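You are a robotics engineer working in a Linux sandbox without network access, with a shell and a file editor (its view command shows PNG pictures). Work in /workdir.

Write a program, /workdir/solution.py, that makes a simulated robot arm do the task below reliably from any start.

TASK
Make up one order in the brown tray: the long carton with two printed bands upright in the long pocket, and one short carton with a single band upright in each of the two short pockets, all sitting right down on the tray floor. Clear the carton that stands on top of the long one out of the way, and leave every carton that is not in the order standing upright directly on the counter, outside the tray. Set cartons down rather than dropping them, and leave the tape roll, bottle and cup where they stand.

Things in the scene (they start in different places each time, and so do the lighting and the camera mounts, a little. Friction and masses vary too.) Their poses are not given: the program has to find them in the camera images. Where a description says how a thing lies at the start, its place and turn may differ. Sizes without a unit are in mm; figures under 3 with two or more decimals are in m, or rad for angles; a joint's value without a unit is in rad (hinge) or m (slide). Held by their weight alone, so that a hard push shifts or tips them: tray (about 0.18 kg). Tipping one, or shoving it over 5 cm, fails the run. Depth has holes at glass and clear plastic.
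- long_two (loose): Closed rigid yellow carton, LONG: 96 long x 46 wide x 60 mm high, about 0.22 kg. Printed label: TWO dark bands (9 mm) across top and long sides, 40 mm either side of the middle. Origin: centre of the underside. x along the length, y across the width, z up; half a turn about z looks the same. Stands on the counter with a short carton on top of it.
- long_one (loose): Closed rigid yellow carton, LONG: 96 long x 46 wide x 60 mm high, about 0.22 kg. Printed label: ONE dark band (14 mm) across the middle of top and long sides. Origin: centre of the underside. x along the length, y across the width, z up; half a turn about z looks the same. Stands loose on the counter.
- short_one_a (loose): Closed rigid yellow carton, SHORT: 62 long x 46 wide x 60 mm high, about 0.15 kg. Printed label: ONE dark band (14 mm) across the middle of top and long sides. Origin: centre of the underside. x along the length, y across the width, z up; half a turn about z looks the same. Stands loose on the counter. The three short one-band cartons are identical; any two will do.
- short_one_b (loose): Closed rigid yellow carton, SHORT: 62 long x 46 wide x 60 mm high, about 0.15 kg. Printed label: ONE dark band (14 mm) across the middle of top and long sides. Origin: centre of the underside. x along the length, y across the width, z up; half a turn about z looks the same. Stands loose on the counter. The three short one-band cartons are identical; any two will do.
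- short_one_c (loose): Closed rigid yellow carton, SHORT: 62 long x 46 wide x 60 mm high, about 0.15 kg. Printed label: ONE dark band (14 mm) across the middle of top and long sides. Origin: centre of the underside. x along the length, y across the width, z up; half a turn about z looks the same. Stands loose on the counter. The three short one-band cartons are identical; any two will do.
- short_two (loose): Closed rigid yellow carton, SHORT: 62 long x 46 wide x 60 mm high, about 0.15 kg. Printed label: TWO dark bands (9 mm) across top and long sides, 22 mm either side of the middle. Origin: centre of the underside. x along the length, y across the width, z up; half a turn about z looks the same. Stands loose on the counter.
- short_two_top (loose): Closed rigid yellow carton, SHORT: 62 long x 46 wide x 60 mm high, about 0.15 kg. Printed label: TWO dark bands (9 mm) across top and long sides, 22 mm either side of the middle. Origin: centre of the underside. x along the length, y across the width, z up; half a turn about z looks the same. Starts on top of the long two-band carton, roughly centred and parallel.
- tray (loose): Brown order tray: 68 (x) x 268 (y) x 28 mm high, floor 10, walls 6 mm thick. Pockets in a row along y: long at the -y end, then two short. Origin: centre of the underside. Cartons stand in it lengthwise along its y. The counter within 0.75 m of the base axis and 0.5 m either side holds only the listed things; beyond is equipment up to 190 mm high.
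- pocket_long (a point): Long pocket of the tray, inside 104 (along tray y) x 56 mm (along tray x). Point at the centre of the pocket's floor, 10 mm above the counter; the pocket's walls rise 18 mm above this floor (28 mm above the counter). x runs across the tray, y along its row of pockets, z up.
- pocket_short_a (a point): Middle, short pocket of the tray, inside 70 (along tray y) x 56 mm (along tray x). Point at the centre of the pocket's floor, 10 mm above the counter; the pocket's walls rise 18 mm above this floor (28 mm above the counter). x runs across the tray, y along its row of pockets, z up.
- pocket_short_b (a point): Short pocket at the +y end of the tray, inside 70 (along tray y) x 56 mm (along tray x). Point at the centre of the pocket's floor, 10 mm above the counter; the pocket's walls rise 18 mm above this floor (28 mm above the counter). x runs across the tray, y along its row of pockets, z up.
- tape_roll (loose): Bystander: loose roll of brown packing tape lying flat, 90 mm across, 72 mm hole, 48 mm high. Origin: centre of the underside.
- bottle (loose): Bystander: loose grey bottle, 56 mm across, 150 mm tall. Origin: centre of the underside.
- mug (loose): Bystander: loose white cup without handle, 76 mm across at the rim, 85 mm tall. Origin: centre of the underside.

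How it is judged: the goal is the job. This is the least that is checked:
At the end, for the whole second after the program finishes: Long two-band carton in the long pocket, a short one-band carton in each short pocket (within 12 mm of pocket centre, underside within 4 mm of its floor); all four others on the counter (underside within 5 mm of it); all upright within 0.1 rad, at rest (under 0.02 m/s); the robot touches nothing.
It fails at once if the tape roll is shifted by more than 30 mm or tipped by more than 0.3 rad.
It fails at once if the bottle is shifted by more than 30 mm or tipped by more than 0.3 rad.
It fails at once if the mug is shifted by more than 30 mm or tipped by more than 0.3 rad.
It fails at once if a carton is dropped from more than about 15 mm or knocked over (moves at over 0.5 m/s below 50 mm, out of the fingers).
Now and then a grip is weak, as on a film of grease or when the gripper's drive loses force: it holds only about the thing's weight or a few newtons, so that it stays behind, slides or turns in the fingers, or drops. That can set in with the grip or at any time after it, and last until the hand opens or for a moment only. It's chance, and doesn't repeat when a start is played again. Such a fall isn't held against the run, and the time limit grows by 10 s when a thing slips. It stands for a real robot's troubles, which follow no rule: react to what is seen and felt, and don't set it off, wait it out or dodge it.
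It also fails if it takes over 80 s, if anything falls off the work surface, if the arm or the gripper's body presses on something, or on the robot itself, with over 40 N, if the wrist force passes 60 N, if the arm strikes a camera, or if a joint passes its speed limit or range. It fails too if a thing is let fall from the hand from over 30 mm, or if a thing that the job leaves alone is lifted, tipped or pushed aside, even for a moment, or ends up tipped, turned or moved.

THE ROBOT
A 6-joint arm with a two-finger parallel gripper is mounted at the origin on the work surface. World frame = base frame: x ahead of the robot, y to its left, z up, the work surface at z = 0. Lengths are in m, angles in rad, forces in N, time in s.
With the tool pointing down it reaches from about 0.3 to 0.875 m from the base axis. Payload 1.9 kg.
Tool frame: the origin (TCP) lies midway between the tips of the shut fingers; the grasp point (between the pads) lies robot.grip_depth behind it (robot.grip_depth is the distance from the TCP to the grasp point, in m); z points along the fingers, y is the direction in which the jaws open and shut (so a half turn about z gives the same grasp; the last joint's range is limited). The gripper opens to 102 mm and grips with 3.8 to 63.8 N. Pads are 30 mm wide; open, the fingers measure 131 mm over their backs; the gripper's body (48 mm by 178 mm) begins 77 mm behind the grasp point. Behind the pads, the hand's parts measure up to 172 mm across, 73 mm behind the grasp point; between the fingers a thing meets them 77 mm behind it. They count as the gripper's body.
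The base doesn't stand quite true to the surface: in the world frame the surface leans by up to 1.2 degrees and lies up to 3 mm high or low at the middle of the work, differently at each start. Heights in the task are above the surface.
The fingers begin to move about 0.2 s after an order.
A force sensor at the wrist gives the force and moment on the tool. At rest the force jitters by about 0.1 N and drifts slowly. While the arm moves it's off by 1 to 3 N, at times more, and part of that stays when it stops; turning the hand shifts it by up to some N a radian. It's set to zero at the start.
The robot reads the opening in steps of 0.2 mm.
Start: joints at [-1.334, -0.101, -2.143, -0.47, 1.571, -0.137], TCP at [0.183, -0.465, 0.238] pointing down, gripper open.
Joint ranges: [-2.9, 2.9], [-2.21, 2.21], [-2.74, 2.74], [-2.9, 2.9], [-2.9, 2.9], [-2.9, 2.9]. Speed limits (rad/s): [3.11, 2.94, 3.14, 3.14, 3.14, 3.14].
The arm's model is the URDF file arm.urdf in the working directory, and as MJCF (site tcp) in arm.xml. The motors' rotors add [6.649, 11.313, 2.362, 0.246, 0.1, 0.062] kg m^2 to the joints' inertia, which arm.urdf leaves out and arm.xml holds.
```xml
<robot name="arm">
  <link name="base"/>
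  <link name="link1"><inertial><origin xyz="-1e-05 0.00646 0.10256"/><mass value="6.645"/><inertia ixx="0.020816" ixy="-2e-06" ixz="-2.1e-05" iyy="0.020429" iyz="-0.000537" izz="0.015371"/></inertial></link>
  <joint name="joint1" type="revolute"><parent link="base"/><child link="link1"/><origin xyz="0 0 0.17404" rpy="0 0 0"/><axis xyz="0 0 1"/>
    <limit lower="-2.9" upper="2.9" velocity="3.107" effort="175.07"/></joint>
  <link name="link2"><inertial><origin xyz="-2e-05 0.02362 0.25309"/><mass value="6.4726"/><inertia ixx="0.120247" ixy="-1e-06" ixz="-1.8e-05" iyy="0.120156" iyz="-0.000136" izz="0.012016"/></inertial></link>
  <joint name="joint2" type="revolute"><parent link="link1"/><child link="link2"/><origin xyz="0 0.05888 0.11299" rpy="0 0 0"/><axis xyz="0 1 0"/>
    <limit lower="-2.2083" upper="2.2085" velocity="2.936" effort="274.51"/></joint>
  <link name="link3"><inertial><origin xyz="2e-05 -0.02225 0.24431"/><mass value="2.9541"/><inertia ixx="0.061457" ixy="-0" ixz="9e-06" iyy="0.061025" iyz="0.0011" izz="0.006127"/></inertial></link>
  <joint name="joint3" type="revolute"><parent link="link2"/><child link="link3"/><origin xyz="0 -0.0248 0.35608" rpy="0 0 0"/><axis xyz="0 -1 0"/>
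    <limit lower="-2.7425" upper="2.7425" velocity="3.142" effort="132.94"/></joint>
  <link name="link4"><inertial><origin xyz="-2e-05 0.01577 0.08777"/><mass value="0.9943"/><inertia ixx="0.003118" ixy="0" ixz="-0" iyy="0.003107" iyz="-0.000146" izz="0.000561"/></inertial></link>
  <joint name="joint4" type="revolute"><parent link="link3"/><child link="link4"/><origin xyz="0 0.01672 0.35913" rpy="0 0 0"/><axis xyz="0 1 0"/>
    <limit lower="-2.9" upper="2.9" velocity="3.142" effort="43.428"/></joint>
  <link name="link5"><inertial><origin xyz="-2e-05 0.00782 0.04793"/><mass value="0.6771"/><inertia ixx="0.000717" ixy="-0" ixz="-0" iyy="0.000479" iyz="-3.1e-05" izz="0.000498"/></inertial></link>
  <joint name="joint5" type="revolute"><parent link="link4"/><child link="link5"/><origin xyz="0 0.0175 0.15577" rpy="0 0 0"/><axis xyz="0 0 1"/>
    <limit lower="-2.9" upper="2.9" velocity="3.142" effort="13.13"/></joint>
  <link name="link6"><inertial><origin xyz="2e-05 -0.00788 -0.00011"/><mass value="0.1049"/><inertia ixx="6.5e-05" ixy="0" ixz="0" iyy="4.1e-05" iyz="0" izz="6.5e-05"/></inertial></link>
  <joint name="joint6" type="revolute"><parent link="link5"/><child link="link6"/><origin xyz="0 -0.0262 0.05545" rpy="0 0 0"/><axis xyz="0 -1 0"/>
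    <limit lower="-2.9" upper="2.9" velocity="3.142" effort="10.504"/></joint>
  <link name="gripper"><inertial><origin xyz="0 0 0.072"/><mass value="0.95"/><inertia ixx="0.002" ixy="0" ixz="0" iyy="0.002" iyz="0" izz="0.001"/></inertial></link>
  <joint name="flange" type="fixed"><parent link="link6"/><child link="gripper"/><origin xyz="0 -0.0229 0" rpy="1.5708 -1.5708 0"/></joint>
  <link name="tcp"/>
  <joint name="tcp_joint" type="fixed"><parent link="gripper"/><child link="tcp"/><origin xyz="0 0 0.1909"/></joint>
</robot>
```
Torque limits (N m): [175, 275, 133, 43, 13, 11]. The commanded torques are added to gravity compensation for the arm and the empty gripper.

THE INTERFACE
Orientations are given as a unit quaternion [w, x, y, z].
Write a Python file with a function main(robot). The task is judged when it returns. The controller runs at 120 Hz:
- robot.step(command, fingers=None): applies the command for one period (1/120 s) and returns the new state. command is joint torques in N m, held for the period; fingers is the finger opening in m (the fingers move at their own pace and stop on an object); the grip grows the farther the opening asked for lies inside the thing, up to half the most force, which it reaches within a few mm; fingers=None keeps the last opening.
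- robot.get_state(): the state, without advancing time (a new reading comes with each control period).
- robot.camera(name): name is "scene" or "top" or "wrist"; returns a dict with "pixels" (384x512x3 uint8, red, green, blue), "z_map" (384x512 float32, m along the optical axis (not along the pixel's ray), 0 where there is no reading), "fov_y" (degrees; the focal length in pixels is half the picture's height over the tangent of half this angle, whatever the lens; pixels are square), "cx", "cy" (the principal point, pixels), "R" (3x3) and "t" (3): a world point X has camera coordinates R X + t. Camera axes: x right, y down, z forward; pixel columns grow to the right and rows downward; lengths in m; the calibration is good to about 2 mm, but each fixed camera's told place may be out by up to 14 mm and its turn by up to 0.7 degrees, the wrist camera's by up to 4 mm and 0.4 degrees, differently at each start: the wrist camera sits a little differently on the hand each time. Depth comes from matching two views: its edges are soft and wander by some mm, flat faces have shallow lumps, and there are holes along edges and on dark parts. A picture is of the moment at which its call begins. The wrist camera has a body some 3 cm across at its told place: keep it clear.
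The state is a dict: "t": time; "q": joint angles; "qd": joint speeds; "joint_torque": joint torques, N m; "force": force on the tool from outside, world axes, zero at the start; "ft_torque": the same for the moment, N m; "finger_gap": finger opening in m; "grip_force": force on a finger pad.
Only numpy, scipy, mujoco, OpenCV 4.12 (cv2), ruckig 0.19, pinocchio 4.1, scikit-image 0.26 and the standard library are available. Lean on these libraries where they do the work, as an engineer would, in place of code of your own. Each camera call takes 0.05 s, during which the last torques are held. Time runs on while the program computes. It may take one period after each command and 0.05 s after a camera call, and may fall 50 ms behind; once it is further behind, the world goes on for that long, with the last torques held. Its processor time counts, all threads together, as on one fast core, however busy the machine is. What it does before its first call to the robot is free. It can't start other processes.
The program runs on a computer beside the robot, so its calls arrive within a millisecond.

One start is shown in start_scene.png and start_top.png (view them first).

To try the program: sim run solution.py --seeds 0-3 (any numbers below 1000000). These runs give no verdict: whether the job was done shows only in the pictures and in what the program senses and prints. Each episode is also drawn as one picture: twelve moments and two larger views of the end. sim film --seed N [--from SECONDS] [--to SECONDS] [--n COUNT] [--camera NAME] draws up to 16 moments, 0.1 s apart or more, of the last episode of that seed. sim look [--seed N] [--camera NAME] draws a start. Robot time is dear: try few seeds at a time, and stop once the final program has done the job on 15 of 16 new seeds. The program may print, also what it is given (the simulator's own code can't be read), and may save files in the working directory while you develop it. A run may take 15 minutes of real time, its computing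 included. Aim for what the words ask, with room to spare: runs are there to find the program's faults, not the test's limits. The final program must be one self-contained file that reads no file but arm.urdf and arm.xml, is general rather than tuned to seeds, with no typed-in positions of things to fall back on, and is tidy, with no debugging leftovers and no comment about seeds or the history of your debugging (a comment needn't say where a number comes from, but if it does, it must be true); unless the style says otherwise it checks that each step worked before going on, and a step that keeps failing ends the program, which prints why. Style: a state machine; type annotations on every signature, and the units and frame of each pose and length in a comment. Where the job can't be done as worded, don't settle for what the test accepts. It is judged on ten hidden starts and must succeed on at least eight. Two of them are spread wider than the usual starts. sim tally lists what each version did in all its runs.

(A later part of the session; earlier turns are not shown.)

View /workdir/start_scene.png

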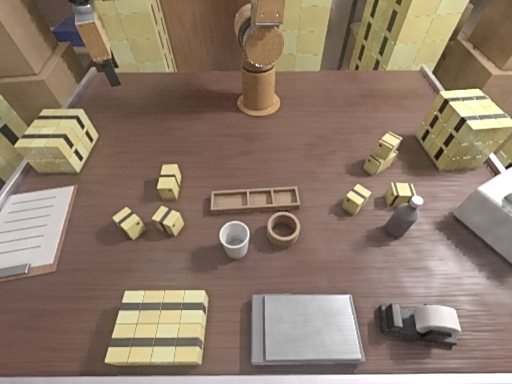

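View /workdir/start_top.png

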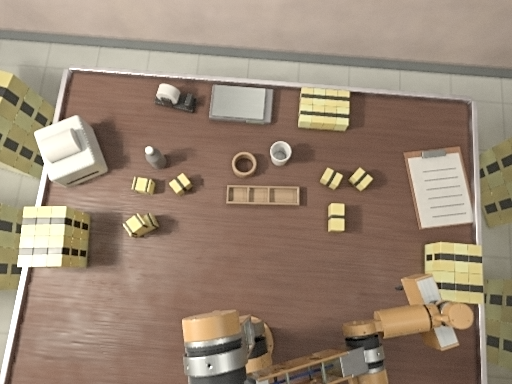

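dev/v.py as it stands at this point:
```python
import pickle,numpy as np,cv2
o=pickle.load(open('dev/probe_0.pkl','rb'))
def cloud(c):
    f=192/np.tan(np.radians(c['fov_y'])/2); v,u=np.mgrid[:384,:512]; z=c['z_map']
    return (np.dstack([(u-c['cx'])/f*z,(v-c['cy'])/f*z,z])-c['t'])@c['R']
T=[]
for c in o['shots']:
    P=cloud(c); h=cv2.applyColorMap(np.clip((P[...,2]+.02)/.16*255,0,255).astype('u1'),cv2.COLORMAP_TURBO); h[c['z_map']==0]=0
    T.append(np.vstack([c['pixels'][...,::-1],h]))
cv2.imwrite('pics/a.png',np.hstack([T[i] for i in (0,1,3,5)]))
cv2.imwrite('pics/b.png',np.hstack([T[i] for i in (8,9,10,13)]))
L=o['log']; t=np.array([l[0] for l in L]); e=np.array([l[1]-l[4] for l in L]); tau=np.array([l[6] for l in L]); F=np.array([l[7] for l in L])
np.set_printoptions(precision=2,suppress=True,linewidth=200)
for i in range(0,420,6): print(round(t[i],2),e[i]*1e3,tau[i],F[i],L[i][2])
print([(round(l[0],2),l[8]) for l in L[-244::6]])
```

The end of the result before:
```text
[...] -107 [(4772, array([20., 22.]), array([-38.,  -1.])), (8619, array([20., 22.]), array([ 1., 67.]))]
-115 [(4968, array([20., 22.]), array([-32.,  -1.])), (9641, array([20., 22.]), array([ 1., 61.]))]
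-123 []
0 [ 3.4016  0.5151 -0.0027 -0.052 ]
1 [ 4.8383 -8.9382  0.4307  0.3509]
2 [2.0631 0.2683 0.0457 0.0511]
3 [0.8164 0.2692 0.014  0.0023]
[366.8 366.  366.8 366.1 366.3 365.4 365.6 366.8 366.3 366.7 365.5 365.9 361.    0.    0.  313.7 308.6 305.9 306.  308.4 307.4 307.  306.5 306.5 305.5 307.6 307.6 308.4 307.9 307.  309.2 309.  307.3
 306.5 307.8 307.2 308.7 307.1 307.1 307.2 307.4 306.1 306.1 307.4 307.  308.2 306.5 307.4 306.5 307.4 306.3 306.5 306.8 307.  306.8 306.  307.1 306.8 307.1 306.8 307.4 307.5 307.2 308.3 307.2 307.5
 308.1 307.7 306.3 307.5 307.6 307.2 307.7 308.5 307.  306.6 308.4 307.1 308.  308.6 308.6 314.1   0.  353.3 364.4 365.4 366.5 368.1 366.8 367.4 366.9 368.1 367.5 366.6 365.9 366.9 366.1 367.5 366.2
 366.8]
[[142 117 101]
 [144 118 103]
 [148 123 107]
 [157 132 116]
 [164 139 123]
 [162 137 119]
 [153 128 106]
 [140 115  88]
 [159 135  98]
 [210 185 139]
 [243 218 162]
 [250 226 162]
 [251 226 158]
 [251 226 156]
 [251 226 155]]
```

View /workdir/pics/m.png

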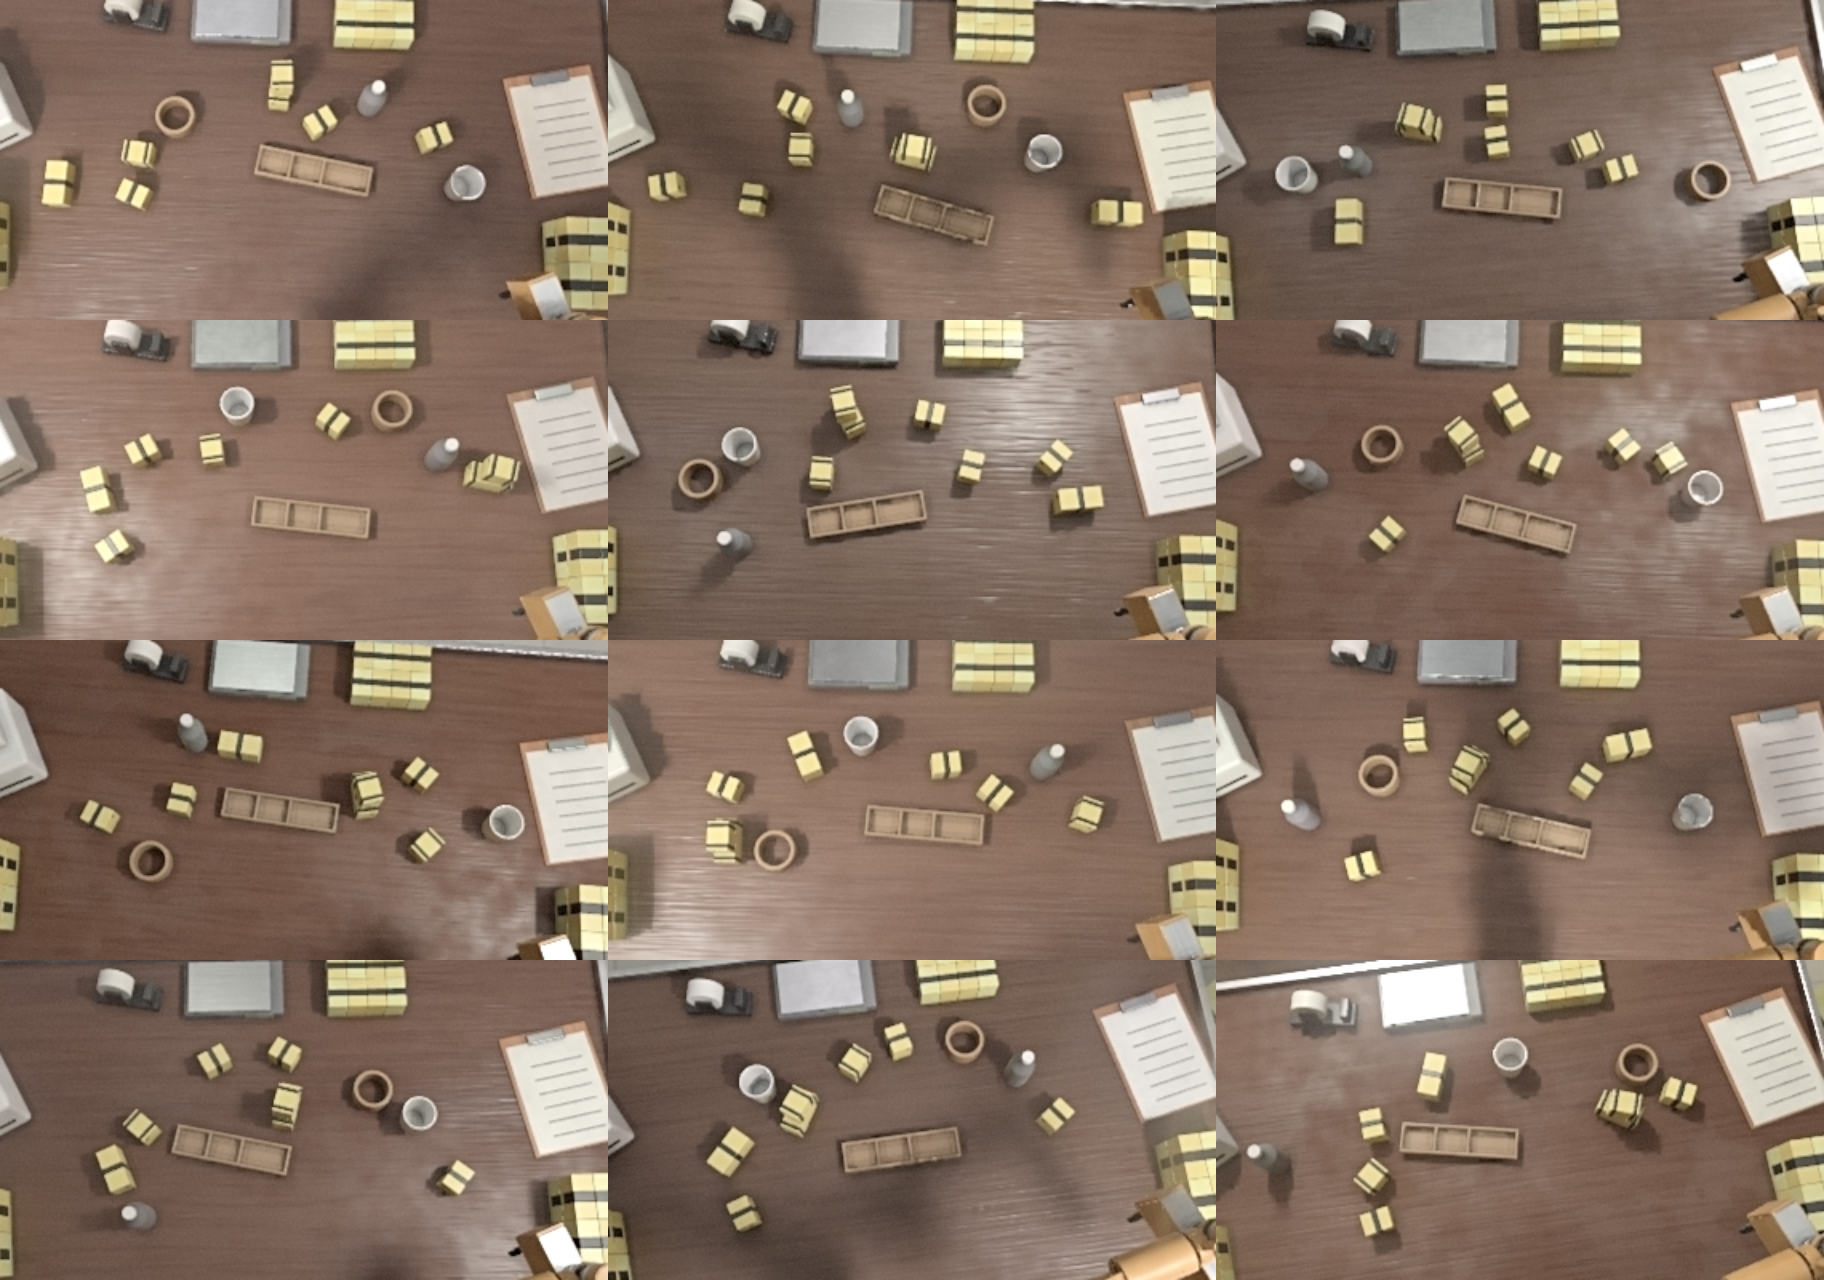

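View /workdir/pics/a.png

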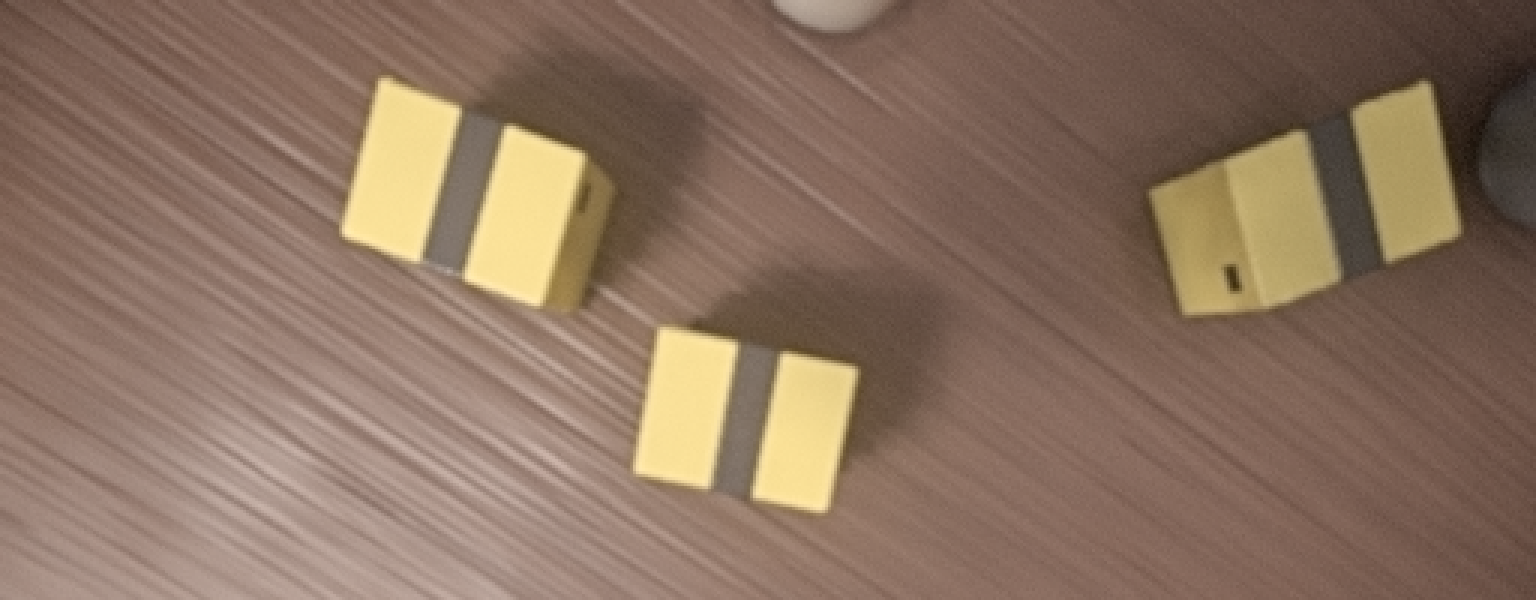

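```bash
cd /workdir; cat > solution.py <<'E'
"""Make up one order of cartons in the tray.

A state machine (class Job) surveys the counter with the wrist camera, then moves one carton at a
time until what it sees matches the order. Every move is chosen from what was last seen, so a
carton that slipped, fell or toppled is just the next thing to put right.

Units are m, rad, s and N throughout. Frames:
  base     the robot's world frame.
  counter  the base frame tilted and lifted so that z = 0 is the counter. Poses and lengths are
           in this frame unless a comment names another.
  tool     origin at the TCP, z along the fingers, y along the jaws' travel.
  carton   origin at the carton's centre, x along its length, y across it, z through its top.
  tray     origin at the centre of its underside, y along the row of pockets.
A "pose" is a 4x4 matrix; a "waypoint" is the tool's x, y, z, yaw, pitch, roll in the counter
frame, with all three angles zero for the tool pointing down and its x along the counter's x.
"""
from __future__ import annotations

import itertools
from collections.abc import Callable
from dataclasses import dataclass, replace
from enum import Enum, auto
from typing import Any

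import cv2
import mujoco
import numpy as np
from ruckig import ControlInterface, InputParameter, Ruckig, Trajectory
from scipy.interpolate import CubicSpline
from scipy.optimize import least_squares
from scipy.spatial.transform import Rotation

cv2.setNumThreads(1)
Array = np.ndarray

# Cartons (m, carton frame).
LONG, SHORT, WIDTH, HEIGHT = 0.096, 0.062, 0.046, 0.060
CARTON_COUNT = 7
SINGLE_BAND, DOUBLE_BAND = 0.014, 0.009          # widths of the printed bands
BAND_OFFSET = {LONG: 0.040, SHORT: 0.022}        # double bands, either side of the middle

# Tray (m, tray frame).
TRAY_FLOOR, TRAY_TOP, TRAY_WALL = 0.010, 0.028, 0.006
TRAY_HALF = np.array([0.031, 0.131])                     # x, y of the outer walls' centre lines
TRAY_CROSS_WALLS = np.array([-0.131, -0.021, 0.055, 0.131])      # y of their centre lines
ORDER = ((-0.076, LONG, 2), (0.017, SHORT, 1), (0.093, SHORT, 1))  # pocket y, length, bands

# Work area (m, counter frame).
AREA_RADIUS, AREA_SIDE, EQUIPMENT_HEIGHT = 0.75, 0.5, 0.19
REACH_MIN, REACH_MAX = 0.32, 0.82                # TCP distance from the base axis
TRAVEL_Z = 0.22                                  # TCP height that clears everything
SURVEY_Z, SURVEY_RADIUS = 0.43, 0.55             # TCP height and distance from the base axis
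SURVEY_BEARINGS = (-0.7, 0.0, 0.7)               # rad about the base axis

# Hand (m).
OPEN_GAP = 0.102
JAW_SPARE = 0.016                                # opening beyond the carton's size
SQUEEZE = 0.012                                  # opening asked for inside the carton's size
PALM = 0.084                                     # the hand's body begins this far behind the TCP

# Margins (m).
GRASP_CLEARANCE = 0.004                          # least side gap when going straight up or down
CARRY_CLEARANCE, CARRY_HEADROOM = 0.008, 0.014   # least side gap and gap below, when carrying
SLIP_LIMIT = 0.003                               # movement of a carton's corner in the hand
SEAT_TOLERANCE = 0.004                           # underside to floor

# Forces (N).
BUMP_FORCE, TOUCH_FORCE, FIRM_GRIP = 12.0, 4.0, 12.0

MAX_FAILURES = 6
PERIOD = 1 / 120
UP = np.array([0.0, 0.0, 1.0])
DOWN = np.diag([1.0, -1.0, -1.0])                # tool axes at zero yaw, pitch and roll


class GiveUp(Exception):
    """The job cannot go on; the message says why."""


# ---------------------------------------------------------------------------------- geometry

def make_pose(rotation: Array, position: Array) -> Array:
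    pose = np.eye(4)
    pose[:3, :3], pose[:3, 3] = rotation, position
    return pose


def level_pose(position: Array, yaw: float) -> Array:
    c, s = np.cos(yaw), np.sin(yaw)
    return make_pose(np.array([[c, -s, 0], [s, c, 0], [0, 0, 1]]), position)


def transform(pose: Array, points: Array) -> Array:
    """Points (N, 3) through one pose, or through each of a stack of poses."""
    return points @ np.swapaxes(pose[..., :3, :3], -1, -2) + pose[..., None, :3, 3]


def wrap(angle: float | Array) -> float | Array:
    return (angle + np.pi) % (2 * np.pi) - np.pi


def heading(vector: Array) -> float:
    return float(np.arctan2(vector[1], vector[0]))


def unit(vector: Array) -> Array:
    return vector / np.linalg.norm(vector)


def ease(s: Array, start: float, end: float) -> Array:
    """A smooth step from 0 at s = start to 1 at s = end."""
    u = np.clip((s - start) / (end - start), 0, 1)
    return u ** 3 * (10 - 15 * u + 6 * u * u)


def to_poses(waypoints: Array) -> Array:
    flat = waypoints.reshape(-1, 6)
    poses = np.tile(np.eye(4), (len(flat), 1, 1))
    poses[:, :3, :3] = Rotation.from_euler("ZYX", flat[:, 3:]).as_matrix() @ DOWN
    poses[:, :3, 3] = flat[:, :3]
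    return poses.reshape(*waypoints.shape[:-1], 4, 4)


def to_waypoint(pose: Array, near_yaw: float | None = None) -> Array:
    """The yaw is unwound to lie nearest near_yaw; by default, the last joint's mid-range."""
    yaw, pitch, roll = Rotation.from_matrix(pose[:3, :3] @ DOWN).as_euler("ZYX")
    near = heading(pose[:3, 3]) if near_yaw is None else near_yaw
    return np.array([*pose[:3, 3], near + wrap(yaw - near), pitch, roll])


def in_area(xy: Array, margin: float = 0.0) -> Array:
    """Whether points lie at least margin inside the part of the counter without equipment."""
    radius = np.hypot(xy[..., 0], xy[..., 1])
    return (radius < AREA_RADIUS - margin) & (np.abs(xy[..., 1]) < AREA_SIDE - margin)


def rectangle(xs: tuple[float, float], ys: tuple[float, float], z: float, step: float) -> Array:
    """Points round a level rectangle, at most step apart."""
    x, y = np.meshgrid(*(np.linspace(a, b, int(np.ceil(abs(b - a) / step)) + 1)
                         for a, b in (xs, ys)))
    rim = np.ones(x.shape, bool)
    rim[1:-1, 1:-1] = False
    return np.column_stack([x[rim], y[rim], np.full(rim.sum(), z)])


def hand_points(gap: float, camera: Array, step: float) -> Array:
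    """Outline of the hand (tool frame) at an opening; camera is its position in that frame."""
    parts = [rectangle((-0.024, 0.024), (-0.089, 0.089), z, step) for z in (-PALM, -0.13, -0.19)]
    for side in (-1, 1):
        for z, back in ((0.0, 0.0135), (-0.018, 0.0145), (-0.036, 0.017), (-0.06, 0.019)):
            ys = (side * gap / 2, side * (gap / 2 + back))
            parts.append(rectangle((-0.015, 0.015), ys, z, step))
    parts.append(camera + rectangle((-0.02, 0.02), (-0.02, 0.02), 0.02, step))
    return np.vstack(parts)


@dataclass(eq=False)
class Carton:
    pose: Array             # carton frame in the counter frame
    length: float           # m, LONG or SHORT
    bands: int              # 0 while only a blank face has been seen
    top_known: bool = True  # False for a toppled carton until its top is told from its underside

    @property
    def centre(self) -> Array:
        return self.pose[:3, 3]

    @property
    def size(self) -> Array:
        return np.array([self.length, WIDTH, HEIGHT])

    @property
    def corners(self) -> Array:
        signs = np.array(list(itertools.product((-0.5, 0.5), repeat=3)))
        return transform(self.pose, signs * self.size)

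    @property
    def underside(self) -> float:
        """Height of the middle of the underside (m), for an upright carton."""
        return self.centre[2] - HEIGHT / 2

    def upright_at(self, height: float) -> bool:
        return self.pose[2, 2] > np.cos(0.08) and abs(self.underside - height) < SEAT_TOLERANCE

    def outline(self, step: float) -> Array:
        """Points round the underside and the top (carton frame)."""
        xs, ys = (-self.length / 2, self.length / 2), (-WIDTH / 2, WIDTH / 2)
        return np.vstack([rectangle(xs, ys, z, step) for z in (-HEIGHT / 2, HEIGHT / 2)])


# ------------------------------------------------------------------------------------ motion

class Arm:
    """Computed-torque control along smooth paths of waypoints."""

    KP, KD, KI = 1100.0, 60.0, 5000.0                       # per unit of inertia
    FRICTION = np.array([2.8, 2.8, 1.7, 0.6, 0.0, 0.0])     # N m, fed forward
    JOINT_SPEED = np.array([1.6, 1.5, 1.6, 1.8, 1.8, 2.4])  # rad/s
    JOINT_ACCEL = np.array([4.5, 4.5, 6.0, 8.0, 8.0, 10.0])  # rad/s^2
    RAMP = 0.1                                              # s to reach full acceleration

    def __init__(self, robot: Any) -> None:
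        self.model = mujoco.MjModel.from_xml_path("arm.xml")
        self.model.opt.gravity[:] = 0       # the robot compensates gravity itself
        self.data = mujoco.MjData(self.model)
        self.robot = robot
        self.state = robot.get_state()
        self.reference = np.array(self.state["q"])          # joint angles last commanded
        self.posture = self.reference.copy()                # picks the IK branch
        self.integral = np.zeros(6)
        self.counter = np.eye(4)                            # counter frame in the base frame
        self.gap = OPEN_GAP                                 # opening asked for

    def tool_in_base(self, q: Array) -> Array:
        self.data.qpos[:] = q
        mujoco.mj_kinematics(self.model, self.data)
        return make_pose(self.data.site_xmat[0].reshape(3, 3), self.data.site_xpos[0])

    @property
    def tool(self) -> Array:
        """The measured tool pose."""
        return np.linalg.inv(self.counter) @ self.tool_in_base(self.state["q"])

    @property
    def waypoint(self) -> Array:
        """The waypoint last commanded."""
        pose = np.linalg.inv(self.counter) @ self.tool_in_base(self.reference)
        return to_waypoint(pose, self.reference[0] - self.reference[5])

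    def solve(self, pose: Array, seed: Array) -> Array | None:
        """Joint angles near seed for a tool pose, or None if it is out of safe range."""
        goal, q, jacobian = self.counter @ pose, seed.copy(), np.zeros((6, 6))
        quat, turn = np.zeros(4), np.zeros(3)
        for _ in range(30):
            now = self.tool_in_base(q)
            mujoco.mju_mat2Quat(quat, (goal[:3, :3] @ now[:3, :3].T).ravel())
            mujoco.mju_quat2Vel(turn, quat, 1.0)
            error = np.concatenate([goal[:3, 3] - now[:3, 3], turn])
            if np.abs(error).max() < 1e-7:
                in_range = np.all(np.abs(q) < self.model.jnt_range[:, 1] - 0.06)
                return q if in_range and q[2] < -0.3 and np.sin(q[4]) > 0.35 else None
            mujoco.mj_comPos(self.model, self.data)
            mujoco.mj_jacSite(self.model, self.data, jacobian[:3], jacobian[3:], 0)
            change = np.linalg.solve(jacobian, error)
            q += change / max(1.0, 2 * np.abs(change).max())
        return None

    def reaches(self, waypoint: Array) -> bool:
        """Whether the waypoint can be held with the wrist joints above everything."""
        seed = self.posture.copy()
        seed[0] = heading(waypoint)
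        seed[5] = seed[0] - waypoint[3]
        q = self.solve(to_poses(waypoint), seed)
        return q is not None and abs(q[5]) < 2.65 and self.data.xpos[4:6, 2].min() > 0.19

    def solve_path(self, waypoints: Array, seed: Array) -> Array | None:
        joints = [seed]
        for pose in to_poses(waypoints):
            joints.append(self.solve(pose, joints[-1]))
            if joints[-1] is None:
                return None
        return np.array(joints[1:])

    def servo(self, q: Array, qd: Array, qdd: Array) -> None:
        state = self.robot.get_state()
        error = q - state["q"]
        self.integral += error * PERIOD
        self.data.qpos[:], self.data.qvel[:] = state["q"], qd
        self.data.qacc[:] = (qdd + self.KP * error + self.KD * (qd - state["qd"])
                             + self.KI * self.integral)
        mujoco.mj_inverse(self.model, self.data)
        torque = self.data.qfrc_inverse + self.FRICTION * np.tanh(qd / 0.02)
        self.reference = q
        self.state = self.robot.step(torque, self.gap)

    def hold(self, seconds: float, until: Callable[[], bool] | None = None) -> bool:
        """Stand still for a time. True if cut short by until()."""
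        for _ in range(max(1, round(seconds / PERIOD))):
            self.servo(self.reference, np.zeros(6), np.zeros(6))
            if until is not None and until():
                return True
        return False

    def resting_force(self) -> Array:
        """The wrist force (base axes), averaged over a few periods at rest."""
        readings = []
        for _ in range(6):
            self.hold(PERIOD)
            readings.append(self.state["force"])
        return np.mean(readings, axis=0)

    def follow(self, waypoints: Array, speed: float, accel: float,
               alarm: Callable[[], bool] | None = None) -> bool:
        """Run along a path within a TCP speed and acceleration. False if stopped by alarm()."""
        joints = self.solve_path(waypoints, self.reference)
        if joints is None:
            raise GiveUp(f"the arm cannot follow the path to {waypoints[-1].round(3)}")
        knots = np.linspace(0, 1, len(waypoints))
        path, tcp = CubicSpline(knots, joints), CubicSpline(knots, waypoints[:, :3])
        slope, bend = (np.append(np.abs(path(knots, n)).max(axis=0),
                                 np.linalg.norm(tcp(knots, n), axis=1).max()) + 1e-4
                       for n in (1, 2))
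        speeds, accels = np.append(self.JOINT_SPEED, speed), np.append(self.JOINT_ACCEL, accel)
        limits = InputParameter(1)
        limits.current_position, limits.target_position = [0.0], [1.0]
        limits.max_velocity = [min((speeds / slope).min(), np.sqrt(accels / bend).min())]
        limits.max_acceleration = [(accels / slope).min()]
        limits.max_jerk = [limits.max_acceleration[0] / self.RAMP]
        progress = self._play(path, limits, alarm)
        if progress is None:
            return True
        limits.control_interface = ControlInterface.Velocity
        limits.current_position, limits.current_velocity, limits.current_acceleration = progress
        limits.max_acceleration = [1.5 * limits.max_acceleration[0]]
        limits.max_jerk = [4 * limits.max_jerk[0]]
        self._play(path, limits, None)
        return False

    def _play(self, path: CubicSpline, limits: InputParameter,
              alarm: Callable[[], bool] | None) -> tuple | None:
        """Play one timing law along the path; on an alarm, return the progress at that moment."""
        timing = Trajectory(1)
        Ruckig(1).calculate(limits, timing)
        if limits.control_interface == ControlInterface.Position:
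            self.hold(PERIOD)
        start, elapsed = self.robot.get_state()["t"], 0.0
        while elapsed < timing.duration:
            alarmed = alarm is not None and alarm()
            elapsed = min(self.robot.get_state()["t"] - start, timing.duration)
            progress = timing.at_time(elapsed)
            if alarmed:
                return progress
            (s,), (rate,), (gain,) = progress
            s = min(max(s, 0.0), 1.0)
            self.servo(path(s), path(s, 1) * rate, path(s, 2) * rate ** 2 + path(s, 1) * gain)
        return None

    def line(self, goal: Array, speed: float = 0.4, accel: float = 2.0,
             alarm: Callable[[], bool] | None = None) -> bool:
        return self.follow(np.linspace(self.waypoint, goal, 9), speed, accel, alarm)

    def rise_to(self, z: float, speed: float = 0.4, accel: float = 2.0,
                alarm: Callable[[], bool] | None = None) -> bool:
        """Move straight up or down to a TCP height."""
        goal = self.waypoint
        goal[2] = z
        return self.line(goal, speed, accel, alarm)

    def travel(self, goal: Array) -> None:
        """Swing round the base to a waypoint; both ends lie at TRAVEL_Z or higher."""
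        ends = np.array([self.waypoint, goal])
        ends[:, :2] = [(np.hypot(*end[:2]), heading(end)) for end in ends]
        path = np.linspace(ends[0], ends[1], 15)
        path[:, :2] = path[:, :1] * np.column_stack([np.cos(path[:, 1]), np.sin(path[:, 1])])
        self.follow(path, 0.8, 2.5)


# -------------------------------------------------------------------------------- perception

@dataclass
class Shot:
    """One picture from the wrist camera."""
    pixels: Array
    depth: Array            # m along the optical axis, small holes filled, else 0
    focal: float            # pixels
    principal: Array        # pixels: column, row
    tool: Array             # tool pose in the base frame

    def rays(self, rows: Array, columns: Array) -> Array:
        """Rays (camera frame) of unit depth."""
        x, y = (columns - self.principal[0]) / self.focal, (rows - self.principal[1]) / self.focal
        return np.stack(np.broadcast_arrays(x, y, 1.0), axis=-1)


class View:
    """A shot placed in the counter frame."""

    def __init__(self, shot: Shot, counter: Array, mount: Array) -> None:
        self.shot = shot
        tool = np.linalg.inv(counter) @ shot.tool
        self.camera = tool @ mount                          # camera pose
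        rays = shot.rays(*np.ogrid[:shot.depth.shape[0], :shot.depth.shape[1]])
        self.rays = rays.astype(np.float32) @ self.camera[:3, :3].T.astype(np.float32)
        self.points = self.rays * shot.depth[..., None] + self.camera[:3, 3].astype(np.float32)
        hand = (shot.depth > 0) & ((self.points - tool[:3, 3]) @ tool[:3, 2] < 0.02)
        self.hand = cv2.dilate(hand.astype(np.uint8), disc(5)) > 0
        self.valid = (shot.depth > 0) & ~self.hand

    def project(self, points: Array) -> tuple[Array, Array, Array, Array]:
        """Rows, columns and depths of points, and whether the hand and the frame leave them."""
        local = transform(np.linalg.inv(self.camera), points)
        pixel = np.rint(local[:, :2] / local[:, 2:] * self.shot.focal + self.shot.principal)
        inside = np.clip(pixel, 0, np.array(self.hand.shape[::-1]) - 1).astype(int)
        columns, rows = inside.T
        framed = (inside == pixel).all(axis=1) & ~self.hand[rows, columns]
        return rows, columns, local[:, 2], framed

    def sees_through(self, point: Array) -> bool:
        rows, columns, depth, framed = self.project(point[None])
        return bool(framed[0] and self.shot.depth[rows[0], columns[0]] > depth[0] + 0.005)


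def disc(radius: int) -> Array:
    y, x = np.ogrid[-radius:radius + 1, -radius:radius + 1]
    return (np.hypot(x, y) <= radius + 0.25).astype(np.uint8)


def fit_plane(points: Array, tolerance: float) -> tuple[Array, Array]:
    """A point on the plane that most points lie in, and its upward normal."""
    points = points[::max(1, len(points) // 1500)].astype(float)
    a, b, c = points[np.random.default_rng(0).integers(len(points), size=(3, 40))]
    normals = np.cross(b - a, c - a) + 1e-12 * UP
    normals /= np.linalg.norm(normals, axis=1, keepdims=True)
    near = np.abs(points @ normals.T - (a * normals).sum(axis=1)) < tolerance
    inliers = near[:, near.sum(axis=0).argmax()]
    for _ in range(3):
        middle = points[inliers].mean(axis=0)
        normal = np.linalg.eigh(np.cov(points[inliers].T, bias=True))[1][:, 0]
        inliers = np.abs((points - middle) @ normal) < tolerance
    return middle, normal * np.copysign(1.0, normal[2])


def counter_frame(point: Array, normal: Array) -> Array:
    """The counter frame (in the base frame) from a point on the counter and its normal."""
    rotation = Rotation.align_vectors([normal], [UP])[0].as_matrix()
    return make_pose(rotation, UP * (point @ normal) / normal[2])


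def counter_points(view: View) -> Array:
    """A sample of the view's points that lie on the bare counter."""
    points = view.points[::6, ::6][view.valid[::6, ::6]]
    points = points[(np.abs(points[:, 2]) < 0.03) & in_area(points)]
    middle, normal = fit_plane(points, 0.003)
    return points[np.abs((points - middle) @ normal) < 0.004].astype(float)


def read_bands(view: View, face: Array, length: float, across: float) -> tuple[int, float]:
    """The band count that best fits a face, and the share of the face that disagrees with it.

    face is the pose of the face's middle, with x along its length; length and across are in m.
    """
    x, y = (grid.ravel() for grid in np.meshgrid(
        np.arange(-length / 2 + 0.003, length / 2 - 0.0025, 0.001),
        np.linspace(-across / 2 + 0.007, across / 2 - 0.007, 9)))
    rows, columns, depth, framed = view.project(transform(face, np.column_stack([x, y, 0 * x])))
    measured = view.shot.depth[rows, columns]
    seen = framed & ((measured == 0) | (np.abs(measured - depth) < 0.015))
    if seen.mean() < 0.8:
        return 0, 1.0
    _, green, blue = view.shot.pixels[rows, columns].astype(float).T
    yellowness = (green - blue) / (green + 1)
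    dark = yellowness < 0.6 * np.percentile(yellowness[seen], 75)
    outside_band = (np.ones_like(x), np.abs(x) - SINGLE_BAND / 2,
                    np.abs(np.abs(x) - BAND_OFFSET[length]) - DOUBLE_BAND / 2)
    wrong = [np.mean((dark != (gap < 0))[seen & (np.abs(gap) > 0.0015)]) for gap in outside_band]
    return int(np.argmin(wrong)), float(min(wrong))


def fit_rectangle(flat: Array) -> tuple[Array, float, Array]:
    """Middle, angle and side lengths (longer first) of the rectangle that 2-D points fill."""
    rough = np.radians(cv2.minAreaRect(flat.astype(np.float32))[2])
    angles = rough + np.radians(np.linspace(-6, 6, 25))
    angles = np.stack([angles, angles + np.pi / 2])
    axes = np.stack([np.cos(angles), np.sin(angles)], axis=-1)
    low, high = np.percentile(axes @ flat.T, [1, 99], axis=-1)
    area = (high - low).prod(axis=0)
    best = np.convolve(np.pad(area, 2, mode="edge"), np.ones(5), "valid").argmin()
    sides = (high - low)[:, best] / 0.98
    middle = ((high + low)[:, best] / 2) @ axes[:, best]
    return middle, float(angles[sides.argmax(), best]), np.sort(sides)[::-1]


def carton_from_face(view: View, face: Array, sides: Array) -> Carton | None:
    """The carton that has this face uppermost (pose with x along the longer of its sides)."""
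    def matches(length: float, across: float) -> bool:
        return bool(np.abs(sides - (length, across)).max() < 0.0065)

    def behind(pose: Array, axes: list[list[int]], thickness: float) -> Array:
        return pose @ make_pose(np.array(axes).T, -UP * thickness / 2)

    for length in (LONG, SHORT):
        if matches(length, WIDTH):
            bands, wrong = read_bands(view, face, length, WIDTH)
            if bands and wrong < 0.12:
                return Carton(behind(face, [[1, 0, 0], [0, 1, 0], [0, 0, 1]], HEIGHT), length, bands)
            if length == SHORT and not bands and wrong < 0.08:       # standing on an end
                tall = LONG if face[2, 3] > 0.085 else SHORT
                pose = behind(face, [[0, 0, -1], [0, 1, 0], [1, 0, 0]], tall)
                return Carton(pose, tall, 0, top_known=False)
        if matches(length, HEIGHT):                                  # lying on a long side
            for turned in (face, face @ level_pose(np.zeros(3), np.pi / 2)):
                bands, wrong = read_bands(view, turned, length, HEIGHT)
                if bands and wrong < 0.12:
                    pose = behind(turned, [[1, 0, 0], [0, 0, -1], [0, 1, 0]], WIDTH)
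                    return Carton(pose, length, bands, top_known=False)
    return None


def find_cartons(view: View) -> list[Carton]:
    """Every carton whose uppermost face is wholly in view."""
    weight = cv2.GaussianBlur(view.valid.astype(np.float32), (0, 0), 1.5)[..., None]
    smooth = cv2.GaussianBlur(view.points * view.valid[..., None], (0, 0), 1.5) / (weight + 1e-6)
    raised = view.valid & (smooth[..., 2] > 0.034) & in_area(smooth, -0.04)
    normals = np.cross(*(cv2.Sobel(smooth, -1, *order)[raised] for order in ((1, 0), (0, 1))))
    facing_up = np.zeros(raised.shape, np.uint8)
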